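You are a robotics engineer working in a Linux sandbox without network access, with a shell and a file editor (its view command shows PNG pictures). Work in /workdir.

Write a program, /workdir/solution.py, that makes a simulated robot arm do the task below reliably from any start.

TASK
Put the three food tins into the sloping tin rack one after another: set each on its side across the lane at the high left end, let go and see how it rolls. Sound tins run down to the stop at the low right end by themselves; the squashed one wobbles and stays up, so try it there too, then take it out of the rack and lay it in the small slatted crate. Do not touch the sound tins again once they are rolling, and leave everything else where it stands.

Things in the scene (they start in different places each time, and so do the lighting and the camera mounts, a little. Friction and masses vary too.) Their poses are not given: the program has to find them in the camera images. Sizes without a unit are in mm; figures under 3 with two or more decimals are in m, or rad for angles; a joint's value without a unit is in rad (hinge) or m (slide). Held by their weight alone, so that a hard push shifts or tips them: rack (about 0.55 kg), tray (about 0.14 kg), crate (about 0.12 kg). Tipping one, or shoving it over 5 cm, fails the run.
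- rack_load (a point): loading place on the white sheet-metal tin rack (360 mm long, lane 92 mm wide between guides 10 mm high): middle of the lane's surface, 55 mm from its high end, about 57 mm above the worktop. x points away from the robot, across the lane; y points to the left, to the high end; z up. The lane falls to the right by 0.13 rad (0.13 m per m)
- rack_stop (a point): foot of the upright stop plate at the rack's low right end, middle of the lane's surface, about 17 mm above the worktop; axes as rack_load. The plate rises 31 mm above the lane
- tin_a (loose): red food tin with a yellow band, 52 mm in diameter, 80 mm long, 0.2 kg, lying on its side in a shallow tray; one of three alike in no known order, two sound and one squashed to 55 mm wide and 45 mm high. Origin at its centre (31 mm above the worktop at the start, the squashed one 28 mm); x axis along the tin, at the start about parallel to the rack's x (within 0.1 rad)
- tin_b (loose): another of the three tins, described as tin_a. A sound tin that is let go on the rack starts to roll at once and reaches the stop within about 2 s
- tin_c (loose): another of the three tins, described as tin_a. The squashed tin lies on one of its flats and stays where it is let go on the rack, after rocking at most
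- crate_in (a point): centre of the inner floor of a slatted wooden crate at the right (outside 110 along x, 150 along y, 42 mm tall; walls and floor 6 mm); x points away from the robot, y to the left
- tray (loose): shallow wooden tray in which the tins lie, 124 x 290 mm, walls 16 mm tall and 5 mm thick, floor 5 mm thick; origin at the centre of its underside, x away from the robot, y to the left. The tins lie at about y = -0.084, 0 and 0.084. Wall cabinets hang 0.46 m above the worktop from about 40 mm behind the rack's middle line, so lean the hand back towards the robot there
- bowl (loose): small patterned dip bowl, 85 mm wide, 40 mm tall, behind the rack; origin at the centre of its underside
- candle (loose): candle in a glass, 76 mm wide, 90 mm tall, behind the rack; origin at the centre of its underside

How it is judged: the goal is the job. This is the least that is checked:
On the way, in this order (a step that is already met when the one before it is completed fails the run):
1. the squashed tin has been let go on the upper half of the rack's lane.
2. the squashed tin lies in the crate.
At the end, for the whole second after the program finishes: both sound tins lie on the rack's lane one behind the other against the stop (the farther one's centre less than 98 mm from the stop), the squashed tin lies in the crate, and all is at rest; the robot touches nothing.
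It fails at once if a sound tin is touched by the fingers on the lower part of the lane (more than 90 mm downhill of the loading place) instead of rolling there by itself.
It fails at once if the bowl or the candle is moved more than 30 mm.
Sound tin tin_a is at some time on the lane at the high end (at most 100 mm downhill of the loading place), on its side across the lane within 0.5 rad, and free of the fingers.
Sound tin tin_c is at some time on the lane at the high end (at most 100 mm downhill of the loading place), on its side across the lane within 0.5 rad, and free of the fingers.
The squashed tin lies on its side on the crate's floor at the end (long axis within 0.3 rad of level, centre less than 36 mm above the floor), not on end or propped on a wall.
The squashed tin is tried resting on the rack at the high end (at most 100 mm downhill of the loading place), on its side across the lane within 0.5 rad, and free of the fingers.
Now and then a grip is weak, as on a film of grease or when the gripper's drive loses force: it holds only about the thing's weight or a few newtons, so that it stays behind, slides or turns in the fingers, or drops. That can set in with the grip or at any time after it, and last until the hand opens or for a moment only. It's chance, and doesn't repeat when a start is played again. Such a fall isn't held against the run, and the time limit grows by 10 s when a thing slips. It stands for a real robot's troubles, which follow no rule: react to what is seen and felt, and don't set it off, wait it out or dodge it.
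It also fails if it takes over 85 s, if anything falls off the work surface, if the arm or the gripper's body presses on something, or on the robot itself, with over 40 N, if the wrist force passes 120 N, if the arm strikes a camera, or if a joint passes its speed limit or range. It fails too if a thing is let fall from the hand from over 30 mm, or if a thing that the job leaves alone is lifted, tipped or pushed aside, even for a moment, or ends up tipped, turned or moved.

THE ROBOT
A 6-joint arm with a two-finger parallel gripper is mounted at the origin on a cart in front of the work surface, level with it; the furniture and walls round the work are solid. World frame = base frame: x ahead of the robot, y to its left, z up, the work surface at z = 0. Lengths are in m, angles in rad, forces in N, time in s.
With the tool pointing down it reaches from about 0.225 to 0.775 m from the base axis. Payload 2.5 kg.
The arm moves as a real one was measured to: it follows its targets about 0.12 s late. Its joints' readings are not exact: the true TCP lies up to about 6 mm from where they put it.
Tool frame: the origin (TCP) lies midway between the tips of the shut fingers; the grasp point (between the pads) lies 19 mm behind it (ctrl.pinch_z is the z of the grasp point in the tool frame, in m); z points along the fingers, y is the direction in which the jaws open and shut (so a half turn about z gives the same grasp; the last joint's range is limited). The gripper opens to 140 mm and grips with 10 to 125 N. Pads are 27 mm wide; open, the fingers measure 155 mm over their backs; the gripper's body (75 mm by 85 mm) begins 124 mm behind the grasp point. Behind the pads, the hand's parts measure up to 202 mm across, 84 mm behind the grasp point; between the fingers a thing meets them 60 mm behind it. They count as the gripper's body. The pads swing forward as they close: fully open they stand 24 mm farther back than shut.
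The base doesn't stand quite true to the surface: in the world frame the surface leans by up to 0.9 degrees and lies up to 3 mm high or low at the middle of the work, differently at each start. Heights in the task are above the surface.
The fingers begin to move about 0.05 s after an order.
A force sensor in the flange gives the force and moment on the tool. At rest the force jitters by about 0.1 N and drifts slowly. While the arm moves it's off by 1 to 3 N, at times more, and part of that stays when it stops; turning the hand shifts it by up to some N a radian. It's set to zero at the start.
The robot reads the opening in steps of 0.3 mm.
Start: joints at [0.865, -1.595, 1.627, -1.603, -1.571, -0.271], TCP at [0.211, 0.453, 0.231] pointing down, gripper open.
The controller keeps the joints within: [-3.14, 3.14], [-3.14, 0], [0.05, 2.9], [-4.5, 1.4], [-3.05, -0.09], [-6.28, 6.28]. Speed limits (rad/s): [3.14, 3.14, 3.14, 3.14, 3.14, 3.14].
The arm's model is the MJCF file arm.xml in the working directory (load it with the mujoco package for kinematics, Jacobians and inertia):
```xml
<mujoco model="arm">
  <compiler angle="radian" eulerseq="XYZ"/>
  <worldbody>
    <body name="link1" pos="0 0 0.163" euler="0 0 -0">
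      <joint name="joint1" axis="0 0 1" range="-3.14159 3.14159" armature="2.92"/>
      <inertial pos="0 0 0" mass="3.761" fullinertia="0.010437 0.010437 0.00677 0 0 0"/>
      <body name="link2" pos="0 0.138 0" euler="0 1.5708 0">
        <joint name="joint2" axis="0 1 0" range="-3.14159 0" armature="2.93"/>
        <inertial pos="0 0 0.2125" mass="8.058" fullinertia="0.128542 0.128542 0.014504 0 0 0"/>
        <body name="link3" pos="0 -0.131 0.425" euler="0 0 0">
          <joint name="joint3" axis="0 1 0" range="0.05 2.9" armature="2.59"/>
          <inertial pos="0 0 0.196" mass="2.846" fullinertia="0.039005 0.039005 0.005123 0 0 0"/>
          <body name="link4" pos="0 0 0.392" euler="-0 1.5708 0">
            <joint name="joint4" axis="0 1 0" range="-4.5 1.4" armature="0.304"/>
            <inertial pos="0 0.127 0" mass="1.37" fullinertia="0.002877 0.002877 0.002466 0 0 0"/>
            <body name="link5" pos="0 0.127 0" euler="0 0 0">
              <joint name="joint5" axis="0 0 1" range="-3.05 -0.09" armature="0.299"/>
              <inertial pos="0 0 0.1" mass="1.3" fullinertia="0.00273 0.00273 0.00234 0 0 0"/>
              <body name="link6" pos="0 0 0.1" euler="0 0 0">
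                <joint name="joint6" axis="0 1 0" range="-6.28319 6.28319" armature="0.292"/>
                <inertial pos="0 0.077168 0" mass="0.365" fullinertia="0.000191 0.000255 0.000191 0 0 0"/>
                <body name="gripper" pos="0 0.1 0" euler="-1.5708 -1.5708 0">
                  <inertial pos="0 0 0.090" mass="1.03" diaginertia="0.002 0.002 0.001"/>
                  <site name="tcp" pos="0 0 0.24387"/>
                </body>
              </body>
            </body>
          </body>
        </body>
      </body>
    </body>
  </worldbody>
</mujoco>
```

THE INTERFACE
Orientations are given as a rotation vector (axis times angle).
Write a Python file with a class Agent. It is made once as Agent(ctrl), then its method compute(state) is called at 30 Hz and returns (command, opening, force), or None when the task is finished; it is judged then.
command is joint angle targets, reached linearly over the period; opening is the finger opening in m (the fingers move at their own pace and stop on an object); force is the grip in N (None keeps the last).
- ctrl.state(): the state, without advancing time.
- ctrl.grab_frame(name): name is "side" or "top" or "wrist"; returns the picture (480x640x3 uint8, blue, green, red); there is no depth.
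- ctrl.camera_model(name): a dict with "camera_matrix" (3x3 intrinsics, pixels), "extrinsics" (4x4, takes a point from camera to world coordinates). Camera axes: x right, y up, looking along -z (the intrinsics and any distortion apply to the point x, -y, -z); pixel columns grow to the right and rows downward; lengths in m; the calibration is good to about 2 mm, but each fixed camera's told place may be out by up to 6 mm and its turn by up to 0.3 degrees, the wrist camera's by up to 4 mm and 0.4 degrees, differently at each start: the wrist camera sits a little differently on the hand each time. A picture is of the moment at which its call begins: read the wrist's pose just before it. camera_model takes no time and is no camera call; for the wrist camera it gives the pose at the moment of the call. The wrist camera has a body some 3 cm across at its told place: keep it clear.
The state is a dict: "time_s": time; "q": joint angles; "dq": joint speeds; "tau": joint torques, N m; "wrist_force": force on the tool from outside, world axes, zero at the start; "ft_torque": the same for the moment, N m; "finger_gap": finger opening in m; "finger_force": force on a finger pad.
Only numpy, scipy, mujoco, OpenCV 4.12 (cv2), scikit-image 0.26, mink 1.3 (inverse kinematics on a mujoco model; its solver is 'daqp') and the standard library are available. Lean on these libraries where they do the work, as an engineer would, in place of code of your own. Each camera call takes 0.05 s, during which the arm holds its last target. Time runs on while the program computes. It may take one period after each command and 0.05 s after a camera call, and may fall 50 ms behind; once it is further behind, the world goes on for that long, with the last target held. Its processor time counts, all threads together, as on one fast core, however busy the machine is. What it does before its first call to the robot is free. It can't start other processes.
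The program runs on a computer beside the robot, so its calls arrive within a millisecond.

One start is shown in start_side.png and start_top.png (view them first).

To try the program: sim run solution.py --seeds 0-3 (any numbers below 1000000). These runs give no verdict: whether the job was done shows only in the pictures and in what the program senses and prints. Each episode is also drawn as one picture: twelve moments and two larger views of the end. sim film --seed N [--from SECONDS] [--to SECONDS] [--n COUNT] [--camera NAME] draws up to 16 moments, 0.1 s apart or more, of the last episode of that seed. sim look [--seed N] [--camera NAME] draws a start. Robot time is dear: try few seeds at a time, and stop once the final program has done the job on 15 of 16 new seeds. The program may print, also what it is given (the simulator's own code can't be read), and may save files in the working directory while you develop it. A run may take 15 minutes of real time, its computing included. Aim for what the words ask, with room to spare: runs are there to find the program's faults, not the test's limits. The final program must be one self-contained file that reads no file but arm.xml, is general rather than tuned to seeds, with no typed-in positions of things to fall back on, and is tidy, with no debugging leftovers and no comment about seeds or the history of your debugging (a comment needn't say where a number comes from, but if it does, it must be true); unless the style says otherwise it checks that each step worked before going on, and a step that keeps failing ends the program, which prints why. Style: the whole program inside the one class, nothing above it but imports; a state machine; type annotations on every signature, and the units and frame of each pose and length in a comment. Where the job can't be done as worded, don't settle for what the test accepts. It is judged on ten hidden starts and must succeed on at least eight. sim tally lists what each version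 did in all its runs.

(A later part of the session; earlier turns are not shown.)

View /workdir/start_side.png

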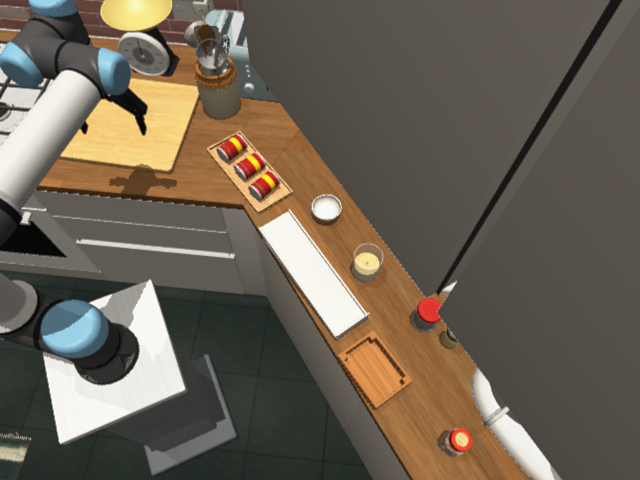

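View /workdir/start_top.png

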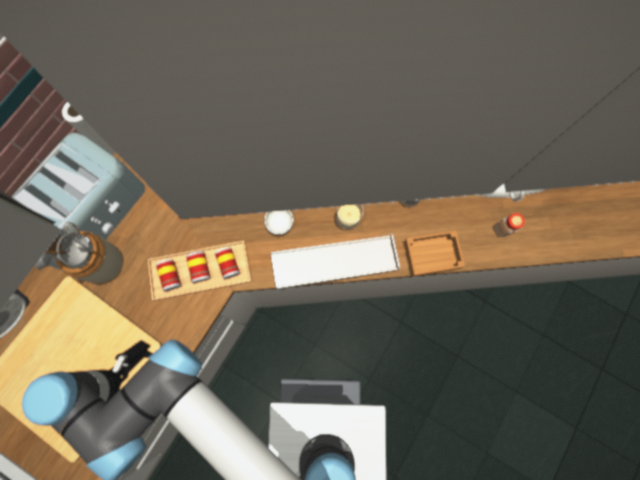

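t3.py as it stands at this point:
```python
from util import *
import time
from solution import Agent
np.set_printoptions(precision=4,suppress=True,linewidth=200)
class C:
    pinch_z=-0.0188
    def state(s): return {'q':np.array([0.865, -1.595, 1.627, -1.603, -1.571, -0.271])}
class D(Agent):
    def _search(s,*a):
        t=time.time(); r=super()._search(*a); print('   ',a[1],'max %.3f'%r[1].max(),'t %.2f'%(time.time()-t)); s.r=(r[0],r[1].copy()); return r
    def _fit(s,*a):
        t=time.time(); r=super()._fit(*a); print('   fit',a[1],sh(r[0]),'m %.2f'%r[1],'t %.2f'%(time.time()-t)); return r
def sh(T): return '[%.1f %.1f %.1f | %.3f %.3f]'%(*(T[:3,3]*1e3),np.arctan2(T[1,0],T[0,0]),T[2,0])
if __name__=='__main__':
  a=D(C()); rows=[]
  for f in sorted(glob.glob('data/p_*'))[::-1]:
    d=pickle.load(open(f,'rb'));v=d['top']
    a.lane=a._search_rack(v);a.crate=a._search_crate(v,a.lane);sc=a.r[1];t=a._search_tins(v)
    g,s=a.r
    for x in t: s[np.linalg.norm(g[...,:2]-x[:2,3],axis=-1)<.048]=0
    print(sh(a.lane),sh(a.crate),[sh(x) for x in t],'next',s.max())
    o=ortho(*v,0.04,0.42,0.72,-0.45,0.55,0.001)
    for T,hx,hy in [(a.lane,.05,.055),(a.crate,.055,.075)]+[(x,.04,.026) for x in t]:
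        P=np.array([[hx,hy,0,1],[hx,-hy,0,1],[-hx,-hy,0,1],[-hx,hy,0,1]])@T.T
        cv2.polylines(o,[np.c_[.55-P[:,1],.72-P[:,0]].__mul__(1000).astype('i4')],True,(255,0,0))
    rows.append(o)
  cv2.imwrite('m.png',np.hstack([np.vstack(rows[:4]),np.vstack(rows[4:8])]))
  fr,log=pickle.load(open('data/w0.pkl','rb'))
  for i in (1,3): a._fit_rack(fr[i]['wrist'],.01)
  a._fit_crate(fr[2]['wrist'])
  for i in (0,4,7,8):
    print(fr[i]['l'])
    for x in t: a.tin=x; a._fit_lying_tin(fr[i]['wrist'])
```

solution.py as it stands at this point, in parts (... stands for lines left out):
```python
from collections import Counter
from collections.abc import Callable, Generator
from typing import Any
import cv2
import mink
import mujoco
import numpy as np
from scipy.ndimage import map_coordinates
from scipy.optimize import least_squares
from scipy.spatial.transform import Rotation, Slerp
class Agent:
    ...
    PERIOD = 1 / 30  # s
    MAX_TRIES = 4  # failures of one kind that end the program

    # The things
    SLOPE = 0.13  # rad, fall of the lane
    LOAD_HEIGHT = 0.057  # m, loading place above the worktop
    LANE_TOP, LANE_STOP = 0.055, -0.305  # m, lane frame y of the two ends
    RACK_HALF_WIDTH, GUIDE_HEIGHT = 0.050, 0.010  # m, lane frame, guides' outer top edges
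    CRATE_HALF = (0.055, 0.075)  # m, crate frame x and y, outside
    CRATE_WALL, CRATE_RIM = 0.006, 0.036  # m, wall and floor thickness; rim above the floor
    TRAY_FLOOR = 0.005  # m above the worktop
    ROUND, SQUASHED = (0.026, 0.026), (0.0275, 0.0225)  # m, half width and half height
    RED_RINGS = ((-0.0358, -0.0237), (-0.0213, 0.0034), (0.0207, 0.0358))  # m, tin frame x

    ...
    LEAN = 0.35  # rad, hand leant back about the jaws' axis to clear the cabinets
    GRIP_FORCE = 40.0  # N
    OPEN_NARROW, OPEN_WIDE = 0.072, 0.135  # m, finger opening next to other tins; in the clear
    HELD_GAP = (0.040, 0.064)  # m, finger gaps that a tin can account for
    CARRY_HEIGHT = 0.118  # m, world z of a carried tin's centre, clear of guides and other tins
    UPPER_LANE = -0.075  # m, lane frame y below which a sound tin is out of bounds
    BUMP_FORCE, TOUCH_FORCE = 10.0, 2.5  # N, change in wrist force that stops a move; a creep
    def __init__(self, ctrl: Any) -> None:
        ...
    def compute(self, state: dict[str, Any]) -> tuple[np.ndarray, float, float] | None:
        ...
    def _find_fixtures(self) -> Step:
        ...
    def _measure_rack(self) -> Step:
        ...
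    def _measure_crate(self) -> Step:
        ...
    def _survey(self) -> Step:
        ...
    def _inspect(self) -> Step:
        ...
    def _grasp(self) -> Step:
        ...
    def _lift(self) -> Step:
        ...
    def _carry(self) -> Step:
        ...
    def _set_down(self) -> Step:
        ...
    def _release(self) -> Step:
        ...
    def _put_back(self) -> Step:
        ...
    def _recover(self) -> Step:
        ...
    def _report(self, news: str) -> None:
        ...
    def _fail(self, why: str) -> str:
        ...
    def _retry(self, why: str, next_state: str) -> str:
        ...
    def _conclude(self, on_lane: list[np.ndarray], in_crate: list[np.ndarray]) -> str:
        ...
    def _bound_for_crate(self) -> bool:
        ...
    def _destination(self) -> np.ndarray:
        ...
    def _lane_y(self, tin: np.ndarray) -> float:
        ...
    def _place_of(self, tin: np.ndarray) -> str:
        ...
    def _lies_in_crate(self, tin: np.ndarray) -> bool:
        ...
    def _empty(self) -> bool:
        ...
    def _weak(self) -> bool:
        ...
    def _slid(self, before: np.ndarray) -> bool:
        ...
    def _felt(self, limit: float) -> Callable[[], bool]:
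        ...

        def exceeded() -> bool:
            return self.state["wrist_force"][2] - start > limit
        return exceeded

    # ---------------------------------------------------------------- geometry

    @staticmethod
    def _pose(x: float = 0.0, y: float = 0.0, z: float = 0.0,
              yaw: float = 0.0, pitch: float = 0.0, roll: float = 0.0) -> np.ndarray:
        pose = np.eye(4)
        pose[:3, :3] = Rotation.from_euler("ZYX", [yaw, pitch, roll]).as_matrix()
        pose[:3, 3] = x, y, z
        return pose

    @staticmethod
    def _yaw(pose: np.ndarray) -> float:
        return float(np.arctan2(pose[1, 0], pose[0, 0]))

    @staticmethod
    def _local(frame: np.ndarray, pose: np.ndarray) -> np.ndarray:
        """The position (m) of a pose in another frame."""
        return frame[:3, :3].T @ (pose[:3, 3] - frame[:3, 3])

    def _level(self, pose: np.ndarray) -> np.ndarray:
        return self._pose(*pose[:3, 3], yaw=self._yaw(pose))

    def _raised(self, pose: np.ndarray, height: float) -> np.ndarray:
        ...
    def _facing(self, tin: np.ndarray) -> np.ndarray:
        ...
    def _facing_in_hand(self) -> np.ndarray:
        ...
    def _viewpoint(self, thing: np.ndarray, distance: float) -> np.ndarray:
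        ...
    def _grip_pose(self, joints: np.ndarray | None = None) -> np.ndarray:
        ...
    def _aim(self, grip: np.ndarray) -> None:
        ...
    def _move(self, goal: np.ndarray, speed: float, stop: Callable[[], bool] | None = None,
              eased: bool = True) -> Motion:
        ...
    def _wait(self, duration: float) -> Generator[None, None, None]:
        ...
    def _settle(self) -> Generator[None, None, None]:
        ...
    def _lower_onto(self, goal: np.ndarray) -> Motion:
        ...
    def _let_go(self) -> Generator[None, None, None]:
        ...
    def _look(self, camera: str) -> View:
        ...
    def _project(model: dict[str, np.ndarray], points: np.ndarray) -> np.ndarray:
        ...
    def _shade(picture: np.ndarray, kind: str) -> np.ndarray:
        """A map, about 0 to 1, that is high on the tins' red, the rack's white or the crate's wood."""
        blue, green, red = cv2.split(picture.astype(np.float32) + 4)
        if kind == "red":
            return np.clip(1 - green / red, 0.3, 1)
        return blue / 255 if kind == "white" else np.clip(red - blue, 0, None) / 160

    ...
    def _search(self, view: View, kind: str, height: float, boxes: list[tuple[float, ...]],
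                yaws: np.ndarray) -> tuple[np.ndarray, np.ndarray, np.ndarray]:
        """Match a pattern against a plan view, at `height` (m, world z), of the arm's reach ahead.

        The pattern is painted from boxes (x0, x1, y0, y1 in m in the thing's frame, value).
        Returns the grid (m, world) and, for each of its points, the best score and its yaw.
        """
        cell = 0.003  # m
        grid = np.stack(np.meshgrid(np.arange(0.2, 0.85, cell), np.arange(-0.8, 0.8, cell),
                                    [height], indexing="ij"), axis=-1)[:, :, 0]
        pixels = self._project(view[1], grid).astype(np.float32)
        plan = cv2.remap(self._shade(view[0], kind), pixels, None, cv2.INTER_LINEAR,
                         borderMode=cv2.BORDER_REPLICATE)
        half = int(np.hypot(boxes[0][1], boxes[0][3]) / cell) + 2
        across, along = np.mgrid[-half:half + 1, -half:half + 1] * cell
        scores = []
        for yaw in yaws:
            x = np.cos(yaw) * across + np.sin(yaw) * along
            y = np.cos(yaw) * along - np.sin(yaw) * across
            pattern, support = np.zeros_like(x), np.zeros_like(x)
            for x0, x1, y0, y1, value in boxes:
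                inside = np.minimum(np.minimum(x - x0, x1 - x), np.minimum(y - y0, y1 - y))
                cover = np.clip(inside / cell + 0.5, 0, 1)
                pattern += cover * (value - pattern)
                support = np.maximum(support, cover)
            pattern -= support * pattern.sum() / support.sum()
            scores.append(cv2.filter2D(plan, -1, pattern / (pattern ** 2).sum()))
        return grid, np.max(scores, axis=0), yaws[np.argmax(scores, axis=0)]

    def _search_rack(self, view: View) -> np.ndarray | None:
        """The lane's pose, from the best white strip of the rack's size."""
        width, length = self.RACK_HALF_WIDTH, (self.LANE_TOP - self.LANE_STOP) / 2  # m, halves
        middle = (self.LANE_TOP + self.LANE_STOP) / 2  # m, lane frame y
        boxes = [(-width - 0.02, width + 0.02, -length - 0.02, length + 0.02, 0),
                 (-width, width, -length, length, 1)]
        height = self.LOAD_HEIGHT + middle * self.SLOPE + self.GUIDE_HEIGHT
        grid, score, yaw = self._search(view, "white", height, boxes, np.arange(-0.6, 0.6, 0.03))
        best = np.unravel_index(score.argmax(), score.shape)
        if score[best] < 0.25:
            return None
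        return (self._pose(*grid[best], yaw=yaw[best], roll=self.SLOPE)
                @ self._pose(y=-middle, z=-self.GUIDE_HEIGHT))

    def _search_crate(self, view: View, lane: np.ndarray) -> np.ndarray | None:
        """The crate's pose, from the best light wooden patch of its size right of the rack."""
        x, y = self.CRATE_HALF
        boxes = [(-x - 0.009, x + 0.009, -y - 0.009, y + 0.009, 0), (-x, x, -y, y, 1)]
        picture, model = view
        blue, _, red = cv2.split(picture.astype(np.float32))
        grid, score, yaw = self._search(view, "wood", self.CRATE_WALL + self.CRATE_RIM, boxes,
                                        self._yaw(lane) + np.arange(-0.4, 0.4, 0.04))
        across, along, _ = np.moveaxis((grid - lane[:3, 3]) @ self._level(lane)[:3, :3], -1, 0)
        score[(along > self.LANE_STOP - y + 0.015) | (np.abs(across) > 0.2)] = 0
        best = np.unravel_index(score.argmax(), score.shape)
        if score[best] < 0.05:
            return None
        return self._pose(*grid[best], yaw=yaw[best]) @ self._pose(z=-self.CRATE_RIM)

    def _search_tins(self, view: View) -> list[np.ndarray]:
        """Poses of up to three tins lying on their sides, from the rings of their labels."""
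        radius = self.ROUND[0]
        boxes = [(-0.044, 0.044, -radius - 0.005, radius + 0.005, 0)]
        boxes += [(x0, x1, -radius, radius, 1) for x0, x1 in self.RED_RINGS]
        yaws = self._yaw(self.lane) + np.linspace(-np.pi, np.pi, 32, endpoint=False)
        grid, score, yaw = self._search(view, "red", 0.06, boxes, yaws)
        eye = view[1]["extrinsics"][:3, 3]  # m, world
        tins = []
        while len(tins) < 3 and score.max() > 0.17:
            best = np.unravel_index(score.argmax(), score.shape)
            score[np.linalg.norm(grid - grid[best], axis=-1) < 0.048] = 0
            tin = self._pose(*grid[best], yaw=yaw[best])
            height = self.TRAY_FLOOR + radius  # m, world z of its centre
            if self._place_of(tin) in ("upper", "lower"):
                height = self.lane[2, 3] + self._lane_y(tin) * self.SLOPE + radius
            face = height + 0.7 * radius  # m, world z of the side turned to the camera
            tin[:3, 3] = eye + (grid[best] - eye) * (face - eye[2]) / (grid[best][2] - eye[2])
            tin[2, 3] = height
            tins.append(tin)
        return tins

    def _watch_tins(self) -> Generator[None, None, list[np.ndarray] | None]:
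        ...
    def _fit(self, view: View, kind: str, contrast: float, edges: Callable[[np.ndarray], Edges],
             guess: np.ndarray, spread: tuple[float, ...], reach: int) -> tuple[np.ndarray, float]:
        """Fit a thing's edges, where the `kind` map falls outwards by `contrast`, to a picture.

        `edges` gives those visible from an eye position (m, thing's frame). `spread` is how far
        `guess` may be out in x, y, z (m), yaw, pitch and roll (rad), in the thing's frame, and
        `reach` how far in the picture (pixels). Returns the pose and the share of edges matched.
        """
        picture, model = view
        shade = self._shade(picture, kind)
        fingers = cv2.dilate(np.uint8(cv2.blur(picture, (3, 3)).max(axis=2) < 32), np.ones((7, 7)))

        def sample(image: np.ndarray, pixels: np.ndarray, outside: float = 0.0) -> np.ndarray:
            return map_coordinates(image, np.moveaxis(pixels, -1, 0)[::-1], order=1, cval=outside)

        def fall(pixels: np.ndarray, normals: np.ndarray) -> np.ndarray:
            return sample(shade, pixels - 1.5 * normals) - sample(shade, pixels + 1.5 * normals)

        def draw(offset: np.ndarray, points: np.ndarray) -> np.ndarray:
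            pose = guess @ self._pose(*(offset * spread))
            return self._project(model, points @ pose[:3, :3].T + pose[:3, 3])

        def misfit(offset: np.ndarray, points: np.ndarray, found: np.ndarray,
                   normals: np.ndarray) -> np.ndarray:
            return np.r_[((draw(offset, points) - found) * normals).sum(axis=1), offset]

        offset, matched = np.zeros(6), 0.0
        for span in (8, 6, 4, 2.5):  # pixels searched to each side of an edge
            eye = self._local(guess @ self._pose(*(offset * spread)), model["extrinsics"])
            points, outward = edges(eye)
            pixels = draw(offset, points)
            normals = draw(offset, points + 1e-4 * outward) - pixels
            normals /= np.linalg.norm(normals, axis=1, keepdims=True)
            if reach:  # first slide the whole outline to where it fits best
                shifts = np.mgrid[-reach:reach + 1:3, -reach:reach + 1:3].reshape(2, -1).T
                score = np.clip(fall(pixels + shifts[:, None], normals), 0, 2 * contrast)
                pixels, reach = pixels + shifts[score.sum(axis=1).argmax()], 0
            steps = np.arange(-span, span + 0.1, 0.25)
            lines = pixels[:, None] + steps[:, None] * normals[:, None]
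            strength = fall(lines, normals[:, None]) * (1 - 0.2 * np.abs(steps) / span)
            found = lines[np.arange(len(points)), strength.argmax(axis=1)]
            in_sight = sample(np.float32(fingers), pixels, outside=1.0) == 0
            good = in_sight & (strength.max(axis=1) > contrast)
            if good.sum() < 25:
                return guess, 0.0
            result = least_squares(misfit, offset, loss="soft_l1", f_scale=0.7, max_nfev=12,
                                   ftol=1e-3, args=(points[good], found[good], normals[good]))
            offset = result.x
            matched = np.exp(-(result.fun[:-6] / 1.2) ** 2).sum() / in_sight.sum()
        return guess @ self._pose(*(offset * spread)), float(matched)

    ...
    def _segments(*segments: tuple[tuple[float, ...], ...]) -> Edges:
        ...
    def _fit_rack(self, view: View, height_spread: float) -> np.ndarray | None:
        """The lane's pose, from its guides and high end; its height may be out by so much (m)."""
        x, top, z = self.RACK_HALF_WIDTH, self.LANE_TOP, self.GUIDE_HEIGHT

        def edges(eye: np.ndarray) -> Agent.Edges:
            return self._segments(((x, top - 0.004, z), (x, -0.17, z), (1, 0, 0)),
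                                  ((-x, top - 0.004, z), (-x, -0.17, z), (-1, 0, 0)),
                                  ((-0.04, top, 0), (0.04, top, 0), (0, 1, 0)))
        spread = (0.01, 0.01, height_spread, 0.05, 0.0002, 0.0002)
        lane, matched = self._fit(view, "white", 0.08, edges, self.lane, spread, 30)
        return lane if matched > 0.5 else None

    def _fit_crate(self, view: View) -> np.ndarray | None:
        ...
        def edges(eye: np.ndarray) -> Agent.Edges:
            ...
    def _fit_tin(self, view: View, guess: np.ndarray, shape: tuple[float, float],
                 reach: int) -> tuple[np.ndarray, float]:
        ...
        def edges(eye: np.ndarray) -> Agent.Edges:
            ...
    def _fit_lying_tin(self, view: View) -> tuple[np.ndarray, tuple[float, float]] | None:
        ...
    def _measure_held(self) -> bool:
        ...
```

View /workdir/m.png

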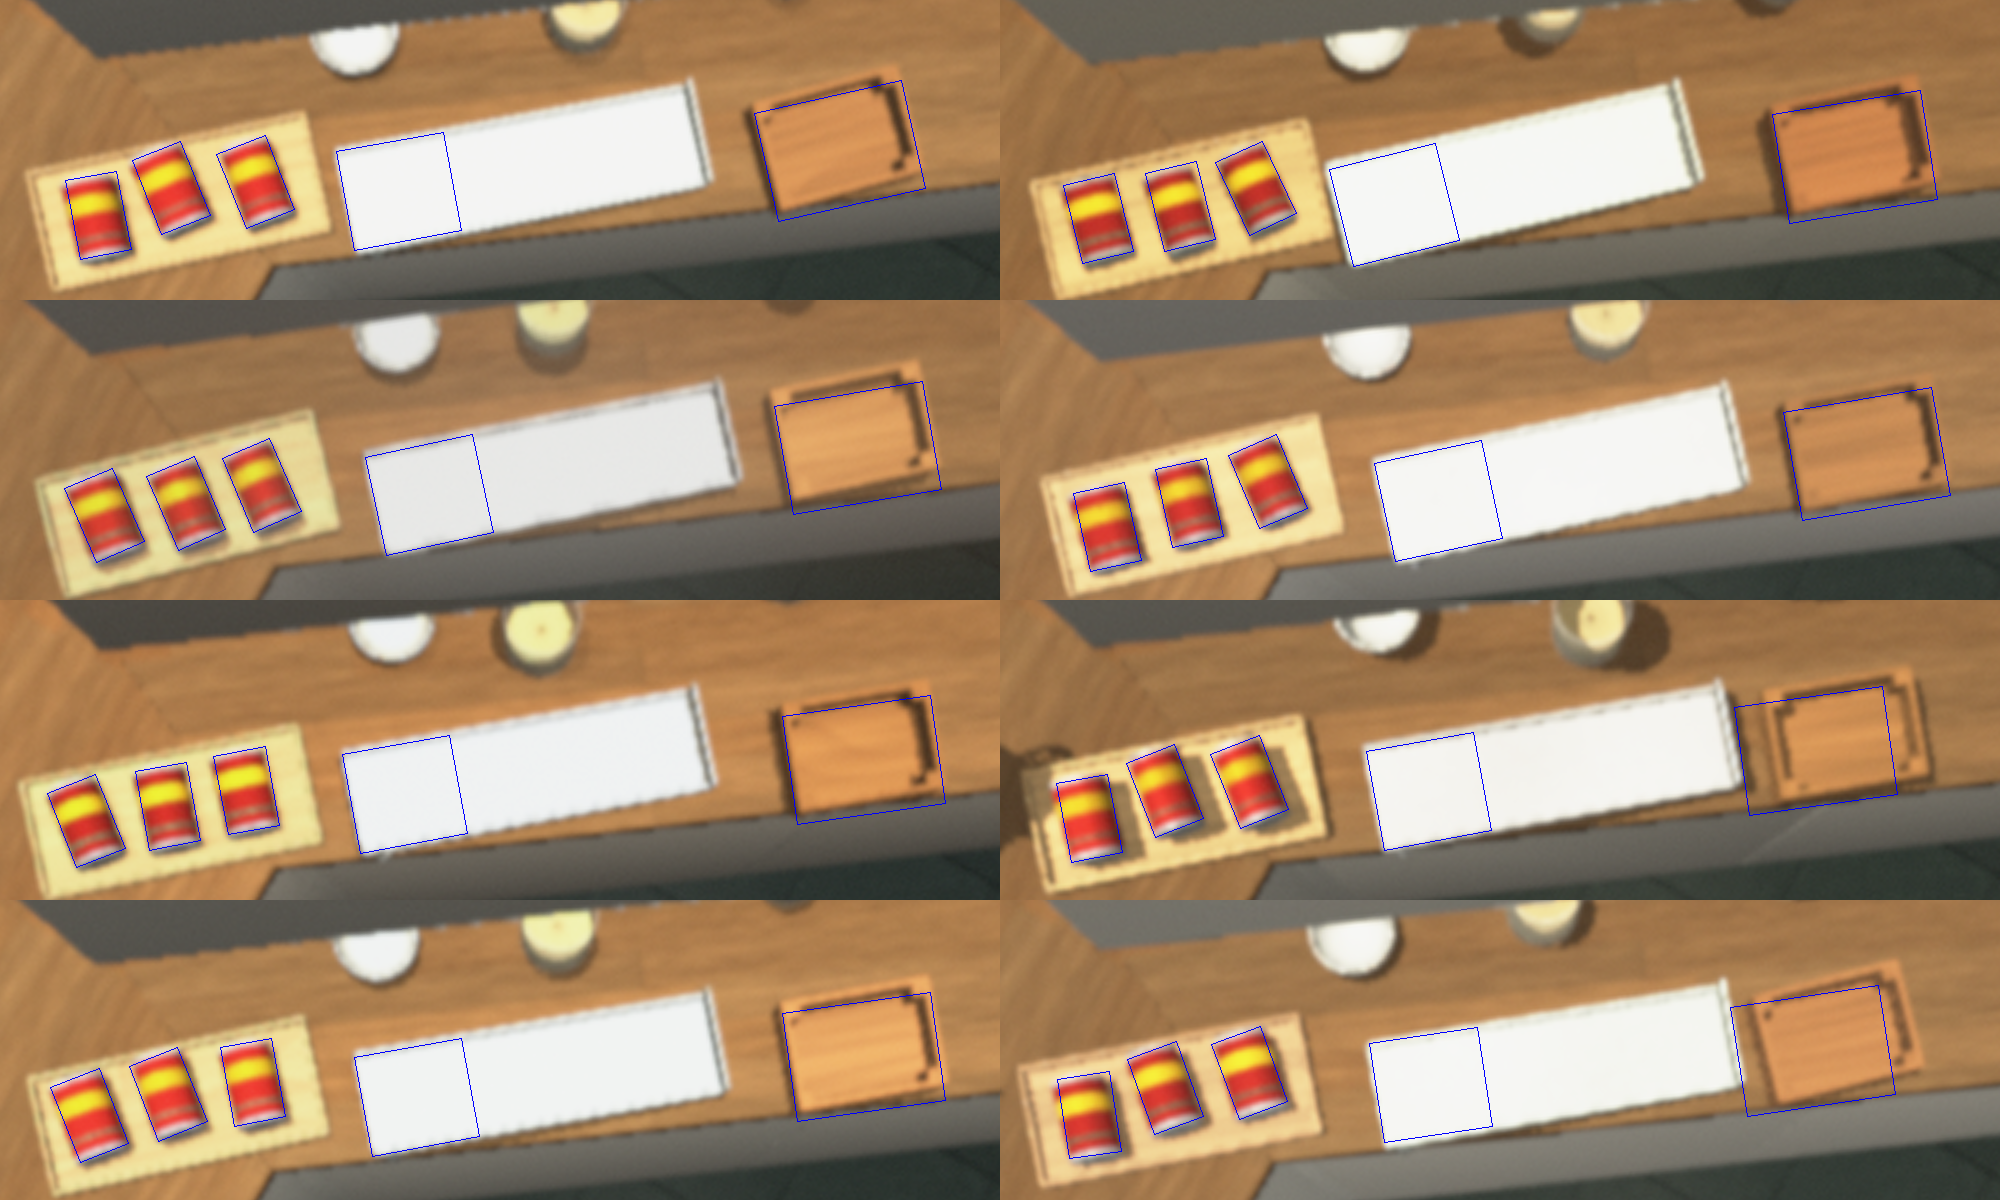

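```bash
cd /workdir; python - <<'E'
s=open('solution.py').read()
def rep(a,b):
    global s
    assert s.count(a)==1,(s.count(a),a); s=s.replace(a,b)
rep('''        plan = cv2.remap(self._shade(view[0], kind), pixels, None, cv2.INTER_LINEAR,
                         borderMode=cv2.BORDER_REPLICATE)
''','''        plan = cv2.remap(self._shade(view[0], kind), pixels, None, cv2.INTER_LINEAR,
                         borderMode=cv2.BORDER_REPLICATE)
        if kind == "wood":  # only what is lighter than the worktop counts, not the worktop's edge
            plan = np.maximum(plan, np.percentile(plan[plan > 0.25], 60))
''')
rep('''        picture, model = view
        blue, _, red = cv2.split(picture.astype(np.float32))
        grid''','''        grid''')
rep('''        return (self._pose(*grid[best], yaw=yaw[best], roll=self.SLOPE)
                @ self._pose(y=-middle, z=-self.GUIDE_HEIGHT))
''','''        strip = self._pose(*grid[best], yaw=yaw[best])
        high, low = (self._at_height(view, (strip @ self._pose(y=y))[:3, 3], height + y * self.SLOPE)
                     for y in (length, -length))
        heading = np.arctan2(low[0] - high[0], high[1] - low[1])
        return (self._pose(*(high + low) / 2, yaw=heading, roll=self.SLOPE)
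                @ self._pose(y=-middle, z=-self.GUIDE_HEIGHT))
''')
rep('''        eye = view[1]["extrinsics"][:3, 3]  # m, world
        tins = []''','''        tins = []''')
rep('''            tin[:3, 3] = eye + (grid[best] - eye) * (face - eye[2]) / (grid[best][2] - eye[2])
            tin[2, 3] = height
''','''            tin[:3, 3] = (*self._at_height(view, grid[best], face)[:2], height)
''')
rep('''    @staticmethod
    def _shade(''','''    @staticmethod
    def _at_height(view: View, point: np.ndarray, height: float) -> np.ndarray:
        """Where the line of sight through a point (m, world) is at `height` (m, world z)."""
        eye = view[1]["extrinsics"][:3, 3]
        return eye + (point - eye) * (height - eye[2]) / (point[2] - eye[2])

    @staticmethod
    def _shade(''')
rep("sample(shade, pixels - 1.5 * normals) - sample(shade, pixels + 1.5 * normals)","sample(shade, pixels - normals) - sample(shade, pixels + normals)")
rep("return lane if matched > 0.5 else None","return self._level(lane) @ self._pose(roll=self.SLOPE) if matched > 0.5 else None")
rep("= 0.050, 0.010","= 0.052, 0.010")
open('solution.py','w').write(s)
E
python t3.py | grep -v -E "^ +(white|red) max"
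cat > t4.py <<'E'
from t3 import *
import solution
fr,log=pickle.load(open('data/w0.pkl','rb'))
a=D(C())
orig=solution.least_squares
def ls(*x,**k):
    r=orig(*x,**k); ls.last=(r,k['args']); return r
solution.least_squares=ls
ims=[]
for i,p,y,shp in ((8,(.542,.296,.031),.3,a.SQUASHED),(8,(.524,.384,.035),.34,a.ROUND)):
    a._fit_tin(fr[i]['wrist'],a._pose(*p,yaw=y),shp,30)
    r,(P,F,N)=ls.last; im=cv2.resize(fr[i]['wrist'][0],None,fx=3,fy=3)
    for f,n,e in zip(F,N,r.fun): cv2.line(im,tuple((f*3+1).astype(int)),tuple(((f+n*e*5)*3+1).astype(int)),(255,0,0),2)
    ims.append(im[550:1300,200:1400]); print(len(F),r.fun.std())
cv2.imwrite('m2.png',np.vstack(ims))
E
python t4.py
```

View /workdir/m.png

View /workdir/m2.png

```text
    wood max 0.209 t 0.13
[526.1 147.4 57.0 | 0.205 -0.000] [584.0 -287.0 6.0 | 0.285 0.000] ['[532.0 378.9 31.0 | 0.401 0.000]', '[501.7 451.5 31.0 | 0.205 0.000]', '[538.0 294.1 31.0 | 0.401 0.000]'] next 0.095849976
    wood max 0.172 t 0.12
[522.7 116.7 57.0 | 0.233 0.000] [593.0 -305.0 6.0 | 0.193 0.000] ['[504.6 445.5 31.0 | 0.429 0.000]', '[516.7 363.8 31.0 | 0.429 0.000]', '[534.9 288.2 31.0 | 0.429 0.000]'] next 0.0845082
    wood max 0.154 t 0.12
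[523.0 141.4 57.0 | 0.206 0.000] [575.0 -314.0 6.0 | 0.166 0.000] ['[529.0 303.3 31.0 | 0.206 0.000]', '[513.9 381.9 31.0 | 0.206 0.000]', '[498.8 463.6 31.0 | 0.402 0.000]'] next 0.0908703
    wood max 0.198 t 0.12
[520.5 129.5 57.0 | 0.202 0.000] [578.0 -314.0 6.0 | 0.202 0.000] ['[504.6 460.5 31.0 | 0.398 0.000]', '[537.8 297.1 31.0 | 0.202 0.000]', '[528.8 378.8 31.0 | 0.202 0.000]'] next 0.09264612
    wood max 0.178 t 0.12
[513.4 151.8 57.0 | 0.261 -0.000] [578.0 -305.0 6.0 | 0.221 0.000] ['[501.5 451.4 31.0 | 0.261 0.000]', '[531.8 294.1 31.0 | 0.458 0.000]', '[513.6 369.7 31.0 | 0.261 0.000]'] next 0.097579464
    wood max 0.173 t 0.14
[516.6 107.7 57.0 | 0.234 0.000] [581.0 -317.0 6.0 | 0.194 0.000] ['[492.7 442.4 31.0 | 0.234 0.000]', '[516.9 360.7 31.0 | 0.234 0.000]', '[538.1 282.1 31.0 | 0.430 0.000]'] next 0.09407632
    wood max 0.205 t 0.14
[526.1 117.5 57.0 | 0.205 0.000] [590.0 -293.0 6.0 | 0.165 0.000] ['[501.8 460.6 31.0 | 0.205 0.000]', '[538.1 300.3 31.0 | 0.401 0.000]', '[529.0 385.0 31.0 | 0.401 0.000]'] next 0.099975064
    wood max 0.187 t 0.14
[529.3 114.5 57.0 | 0.203 -0.000] [590.0 -287.0 6.0 | 0.243 0.000] ['[504.7 460.5 31.0 | 0.203 0.000]', '[547.0 297.1 31.0 | 0.203 0.000]', '[531.9 387.9 31.0 | 0.400 0.000]'] next 0.09691787
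   fit white [523.3 114.9 60.1 | 0.201 -0.000] m 0.97 t 0.04
   fit white [524.5 114.0 60.3 | 0.200 -0.000] m 0.98 t 0.04
   fit wood [583.3 -291.7 9.7 | 0.258 0.000] m 0.87 t 0.04
tray
   fit red [495.8 461.4 33.2 | 0.249 0.005] m 0.74 t 0.04
   fit red [496.3 460.9 31.4 | 0.248 0.007] m 0.63 t 0.04
   fit red [542.0 295.9 32.7 | 0.284 -0.014] m 0.53 t 0.04
   fit red [543.2 295.2 28.9 | 0.297 0.001] m 0.75 t 0.04
   fit red [525.7 383.2 32.4 | 0.345 0.005] m 0.76 t 0.04
   fit red [526.5 383.3 28.7 | 0.347 0.016] m 0.57 t 0.04
tin
   fit red [494.4 461.9 36.5 | 0.254 -0.005] m 0.77 t 0.04
   fit red [494.6 463.2 34.2 | 0.239 0.004] m 0.63 t 0.04
   fit red [542.0 296.4 32.1 | 0.298 0.002] m 0.48 t 0.04
   fit red [541.9 296.5 31.5 | 0.298 -0.010] m 0.76 t 0.04
   fit red [524.3 384.3 35.2 | 0.344 0.000] m 0.74 t 0.04
   fit red [524.9 384.4 33.1 | 0.336 0.007] m 0.55 t 0.04
op0.075
   fit red [494.5 461.8 36.1 | 0.252 -0.004] m 0.75 t 0.03
   fit red [494.4 462.5 37.1 | 0.250 -0.006] m 0.74 t 0.04
   fit red [542.8 294.6 30.1 | 0.297 0.009] m 0.60 t 0.04
   fit red [541.7 296.4 32.4 | 0.297 -0.018] m 0.75 t 0.04
   fit red [524.2 384.0 36.0 | 0.346 -0.008] m 0.77 t 0.04
   fit red [525.3 385.3 31.3 | 0.335 0.027] m 0.59 t 0.04
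pre
   fit red [494.5 461.2 37.4 | 0.254 -0.006] m 0.80 t 0.03
   fit red [494.1 462.6 36.4 | 0.256 -0.010] m 0.81 t 0.03
   fit red [541.2 298.0 31.2 | 0.296 -0.014] m 0.59 t 0.04
   fit red [541.8 296.2 33.9 | 0.297 -0.014] m 0.70 t 0.04
   fit red [524.2 383.6 37.7 | 0.345 -0.003] m 0.82 t 0.04
   fit red [524.6 382.3 38.2 | 0.339 -0.011] m 0.68 t 0.04
   fit red [541.8 296.2 33.9 | 0.297 -0.014] m 0.70 t 0.04
196 0.8101731140153294
   fit red [524.2 383.6 37.7 | 0.344 -0.003] m 0.82 t 0.03
130 0.6277880409471834
```

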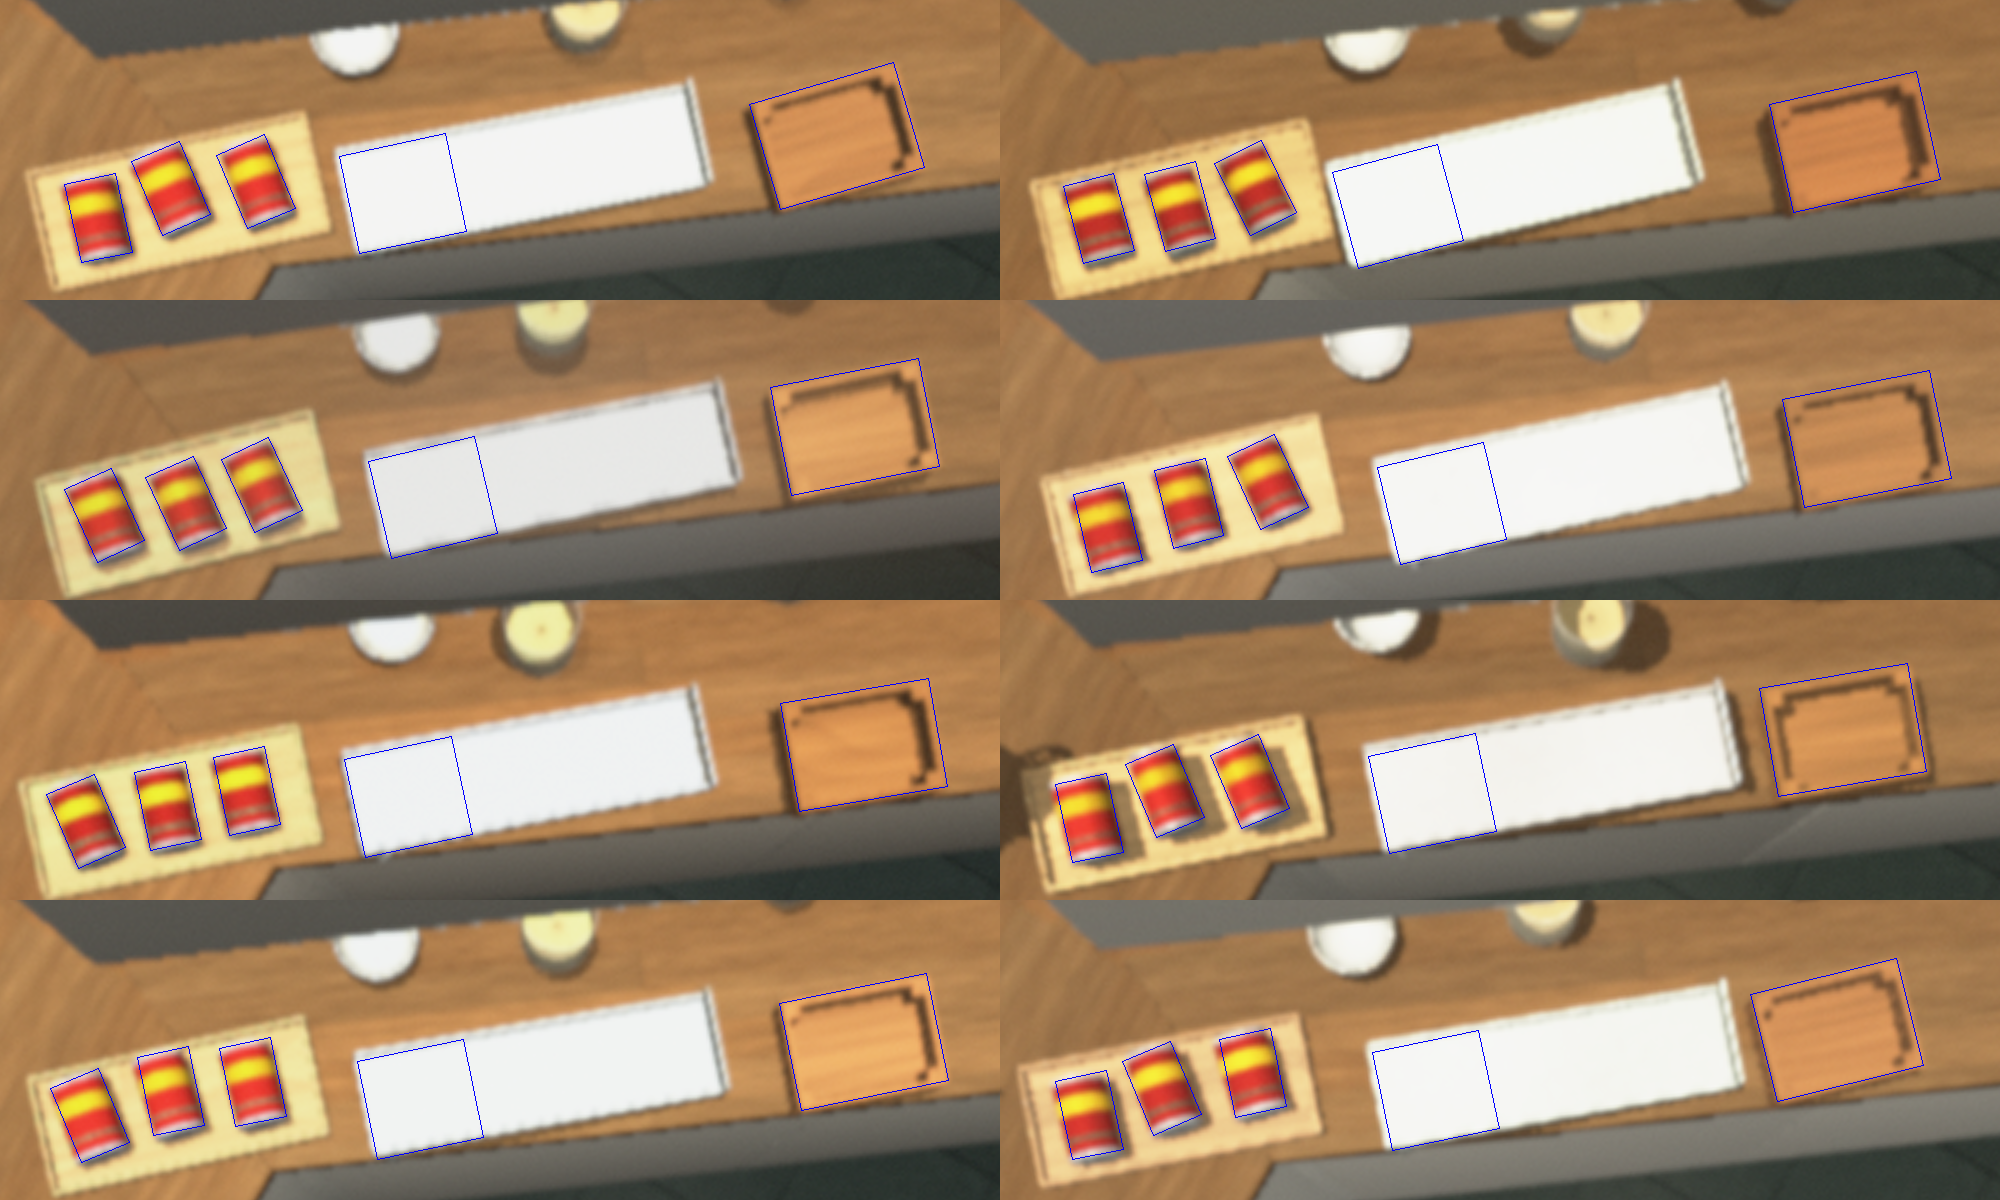

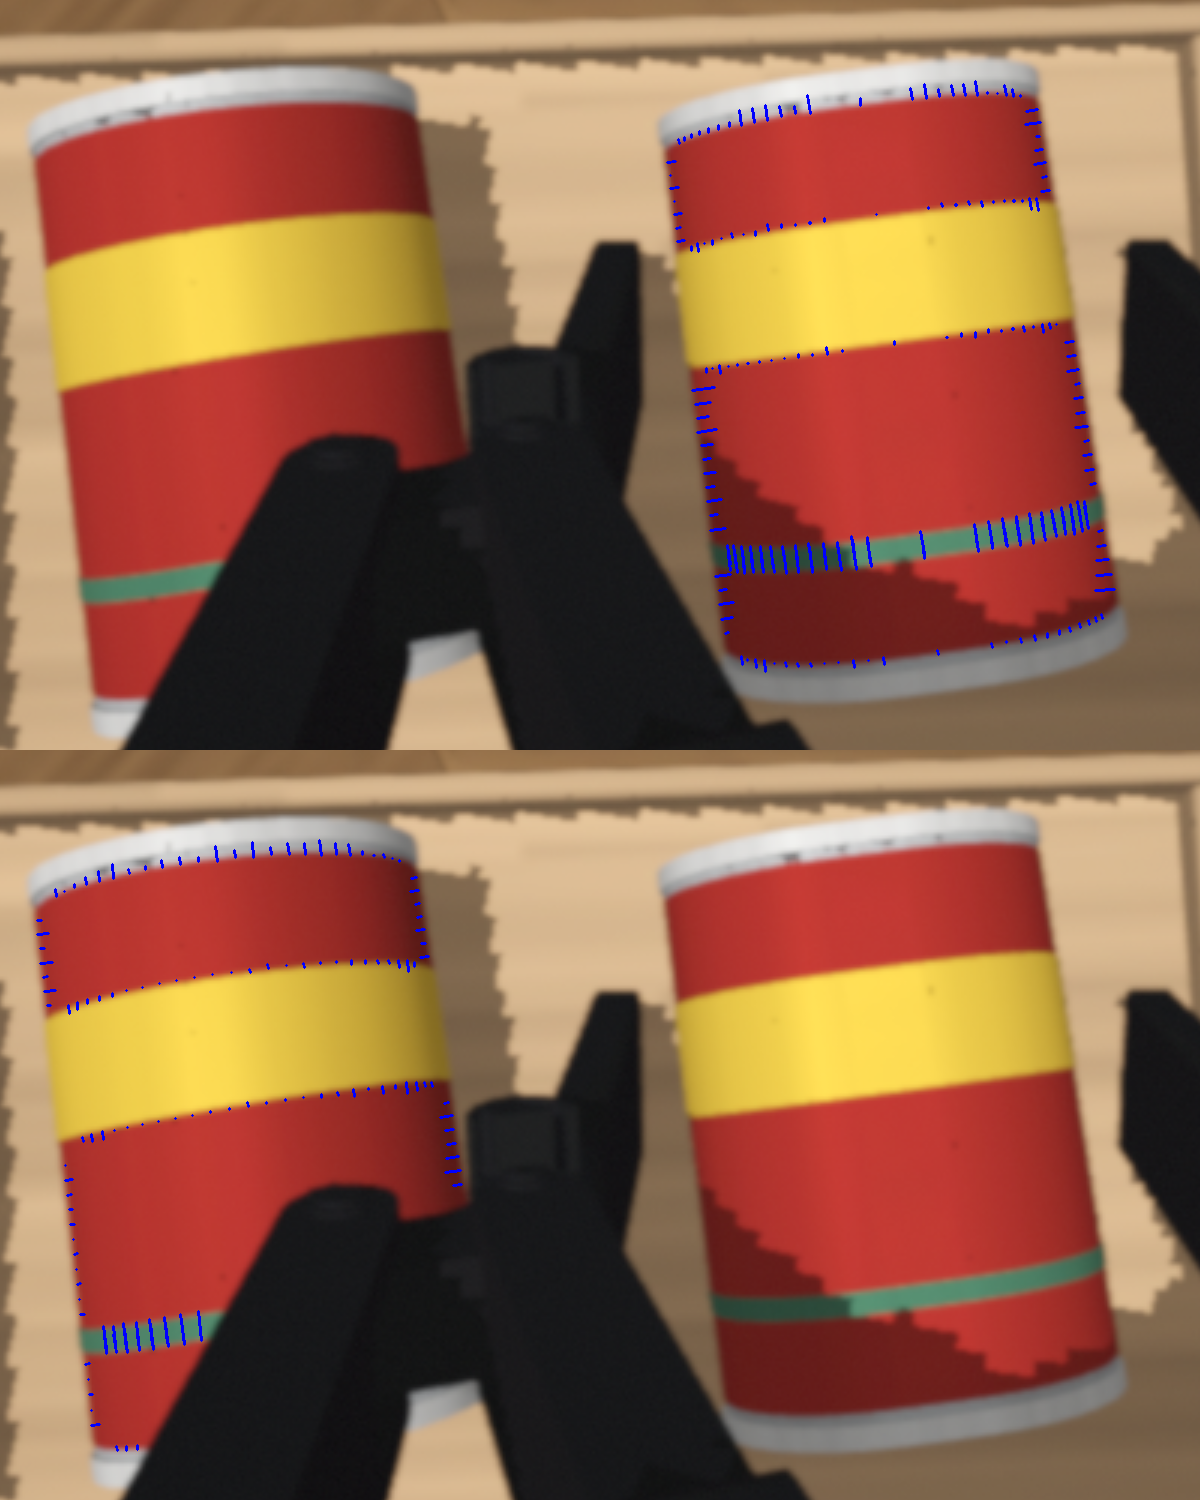

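```bash
cd /workdir; cat > t5.py <<'E'
from t3 import *
import solution
fr,log=pickle.load(open('data/w0.pkl','rb'))
a=Agent(C())
orig=solution.least_squares
def ls(*x,**k):
    r=orig(*x,**k); ls.last=(r,k['args']); return r
solution.least_squares=ls
cases=[(i,p,y,s) for i in (0,4,7,8) for p,y,s in (((.542,.296,.031),.3,a.SQUASHED),((.524,.384,.035),.34,a.ROUND),((.495,.461,.035),.25,a.ROUND))]
for it in range(6):
    st=np.array(a.RED_RINGS).ravel(); acc=[[] for _ in range(6)]; fl={a.ROUND:[],a.SQUASHED:[]}; out=[]
    for i,p,y,shp in cases:
        T,m=a._fit_tin(fr[i]['wrist'],a._pose(*p,yaw=y),shp,30); r,(P,F,N)=ls.last; e=r.fun[:-6]*.5e-3
        out.append(sh(T)+' %.2f'%m)
        used=np.zeros(len(P),bool)
        for k in range(6): w=abs(P[:,0]-st[k])<1e-7; acc[k]+=list(e[w]); used|=w
        fl[shp]+=list(e[~used])
    st=st-np.array([np.median(x) for x in acc])*[-1,1,-1,1,-1,1]; st-=(st[0]+st[5])/2
    a.RED_RINGS=tuple(map(tuple,st.reshape(3,2))); print(st*1e3,[np.median(v)*1e3 for v in fl.values()])
print('\n'.join(out))
E
python t5.py
```

```text
[-35.67   -24.3168 -20.5717   3.5076  21.0661  35.67  ] [np.float64(-0.004715335942334425), np.float64(-0.12572205511467585)]
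[-35.6586 -24.3208 -20.5615   3.5051  21.0759  35.6586] [np.float64(-0.009026132561224642), np.float64(-0.12885448376767172)]
[-35.6472 -24.3238 -20.5525   3.5031  21.082   35.6472] [np.float64(-0.00757511262647613), np.float64(-0.1256247728219583)]
[-35.6389 -24.3251 -20.5436   3.5015  21.088   35.6389] [np.float64(-0.00607661082425084), np.float64(-0.1240615099950794)]
[-35.6332 -24.3307 -20.5387   3.4975  21.0878  35.6332] [np.float64(-0.006492471537936414), np.float64(-0.1267797129265451)]
[-35.6272 -24.3385 -20.5358   3.4916  21.0879  35.6272] [np.float64(-0.007167778211662011), np.float64(-0.1282206452450087)]
[543.3 295.3 29.1 | 0.299 0.011] 0.94
[525.6 383.2 32.9 | 0.345 0.011] 0.94
[495.7 461.2 33.8 | 0.249 0.010] 0.93
[542.0 296.5 31.6 | 0.299 0.002] 0.95
[524.3 384.4 35.3 | 0.342 0.009] 0.97
[494.4 461.8 36.6 | 0.251 -0.000] 0.97
[541.9 296.5 32.3 | 0.298 -0.001] 0.94
[524.3 384.1 35.9 | 0.343 0.005] 0.97
[494.6 461.7 36.3 | 0.248 0.004] 0.97
[541.8 296.2 34.0 | 0.298 -0.005] 0.88
[524.3 383.5 37.8 | 0.341 0.007] 0.91
[494.5 461.1 37.5 | 0.251 -0.005] 0.94
```

```bash
cd /workdir; python - <<'E'
s=open('solution.py').read()
def rep(a,b):
    global s
    assert s.count(a)==1,(s.count(a),a); s=s.replace(a,b)
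rep("return np.clip(1 - green / red, 0.3, 1)","return 1 - green / red")
rep('''        if kind == "wood":  # only what is lighter than the worktop counts, not the worktop's edge
            plan = np.maximum(plan, np.percentile(plan[plan > 0.25], 60))
''','''        if kind != "white":  # only what stands out above the worktop counts, not the worktop's edge
            plan = np.maximum(plan, np.percentile(plan[plan > 0.2], 60))
''')
open('solution.py','w').write(s)
E
python t5.py;  python t3.py | head -16
```

```text
[-35.7463 -23.6357 -21.2394   3.4627  20.7579  35.7463] [np.float64(-0.006050268872739361), np.float64(-0.12133921064978102)]
[-35.7431 -23.6247 -21.2306   3.4707  20.7632  35.7431] [np.float64(-0.005648574944112446), np.float64(-0.11894374475622929)]
[-35.7405 -23.6168 -21.2254   3.4766  20.7646  35.7405] [np.float64(-0.00795825704709102), np.float64(-0.11783077183749992)]
[-35.7374 -23.6081 -21.2203   3.4825  20.7656  35.7374] [np.float64(-0.0036645539226735522), np.float64(-0.11741767757043745)]
[-35.7348 -23.5986 -21.2146   3.4879  20.7665  35.7348] [np.float64(-0.004864202696359134), np.float64(-0.11695103424316024)]
[-35.7314 -23.5901 -21.2079   3.4947  20.7687  35.7314] [np.float64(-0.004406022204736448), np.float64(-0.1188099002260822)]
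[542.7 296.0 31.6 | 0.300 0.005] 0.97
[525.2 383.3 35.3 | 0.344 0.008] 0.97
[495.6 460.9 36.0 | 0.248 0.010] 0.98
[541.8 296.6 33.4 | 0.299 0.001] 0.97
[524.2 384.0 36.6 | 0.345 0.004] 0.98
[494.6 461.1 37.9 | 0.251 0.000] 0.98
[541.7 296.5 33.9 | 0.298 -0.009] 0.96
[524.3 383.7 37.5 | 0.342 0.002] 0.98
[494.6 460.8 38.0 | 0.251 -0.002] 0.98
[541.8 296.3 34.6 | 0.298 -0.009] 0.88
[524.3 383.3 38.5 | 0.346 -0.004] 0.91
[494.8 460.5 38.5 | 0.252 -0.005] 0.96
    white max 0.585 t 0.33
    wood max 0.210 t 0.14
    red max 0.355 t 0.20
[526.1 147.4 57.0 | 0.205 -0.000] [584.0 -287.0 6.0 | 0.285 0.000] ['[532.0 378.9 31.0 | 0.401 0.000]', '[504.7 451.5 31.0 | 0.205 0.000]', '[538.0 294.1 31.0 | 0.401 0.000]'] next 0.105662644
    white max 0.516 t 0.29
    wood max 0.172 t 0.14
    red max 0.286 t 0.20
[522.7 116.7 57.0 | 0.233 0.000] [593.0 -305.0 6.0 | 0.193 0.000] ['[504.6 445.5 31.0 | 0.429 0.000]', '[516.7 363.8 31.0 | 0.429 0.000]', '[534.9 288.2 31.0 | 0.429 0.000]'] next 0.095717855
    white max 0.585 t 0.30
    wood max 0.154 t 0.15
    red max 0.288 t 0.20
[523.0 141.4 57.0 | 0.206 0.000] [575.0 -314.0 6.0 | 0.166 0.000] ['[529.0 303.3 31.0 | 0.206 0.000]', '[513.9 381.9 31.0 | 0.206 0.000]', '[498.8 463.6 31.0 | 0.402 0.000]'] next 0.09519854
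    white max 0.577 t 0.30
    wood max 0.199 t 0.14
    red max 0.334 t 0.20
[520.5 129.5 57.0 | 0.202 0.000] [578.0 -314.0 6.0 | 0.202 0.000] ['[504.6 460.5 31.0 | 0.398 0.000]', '[537.8 297.1 31.0 | 0.202 0.000]', '[528.8 378.8 31.0 | 0.202 0.000]'] next 0.10474218
```

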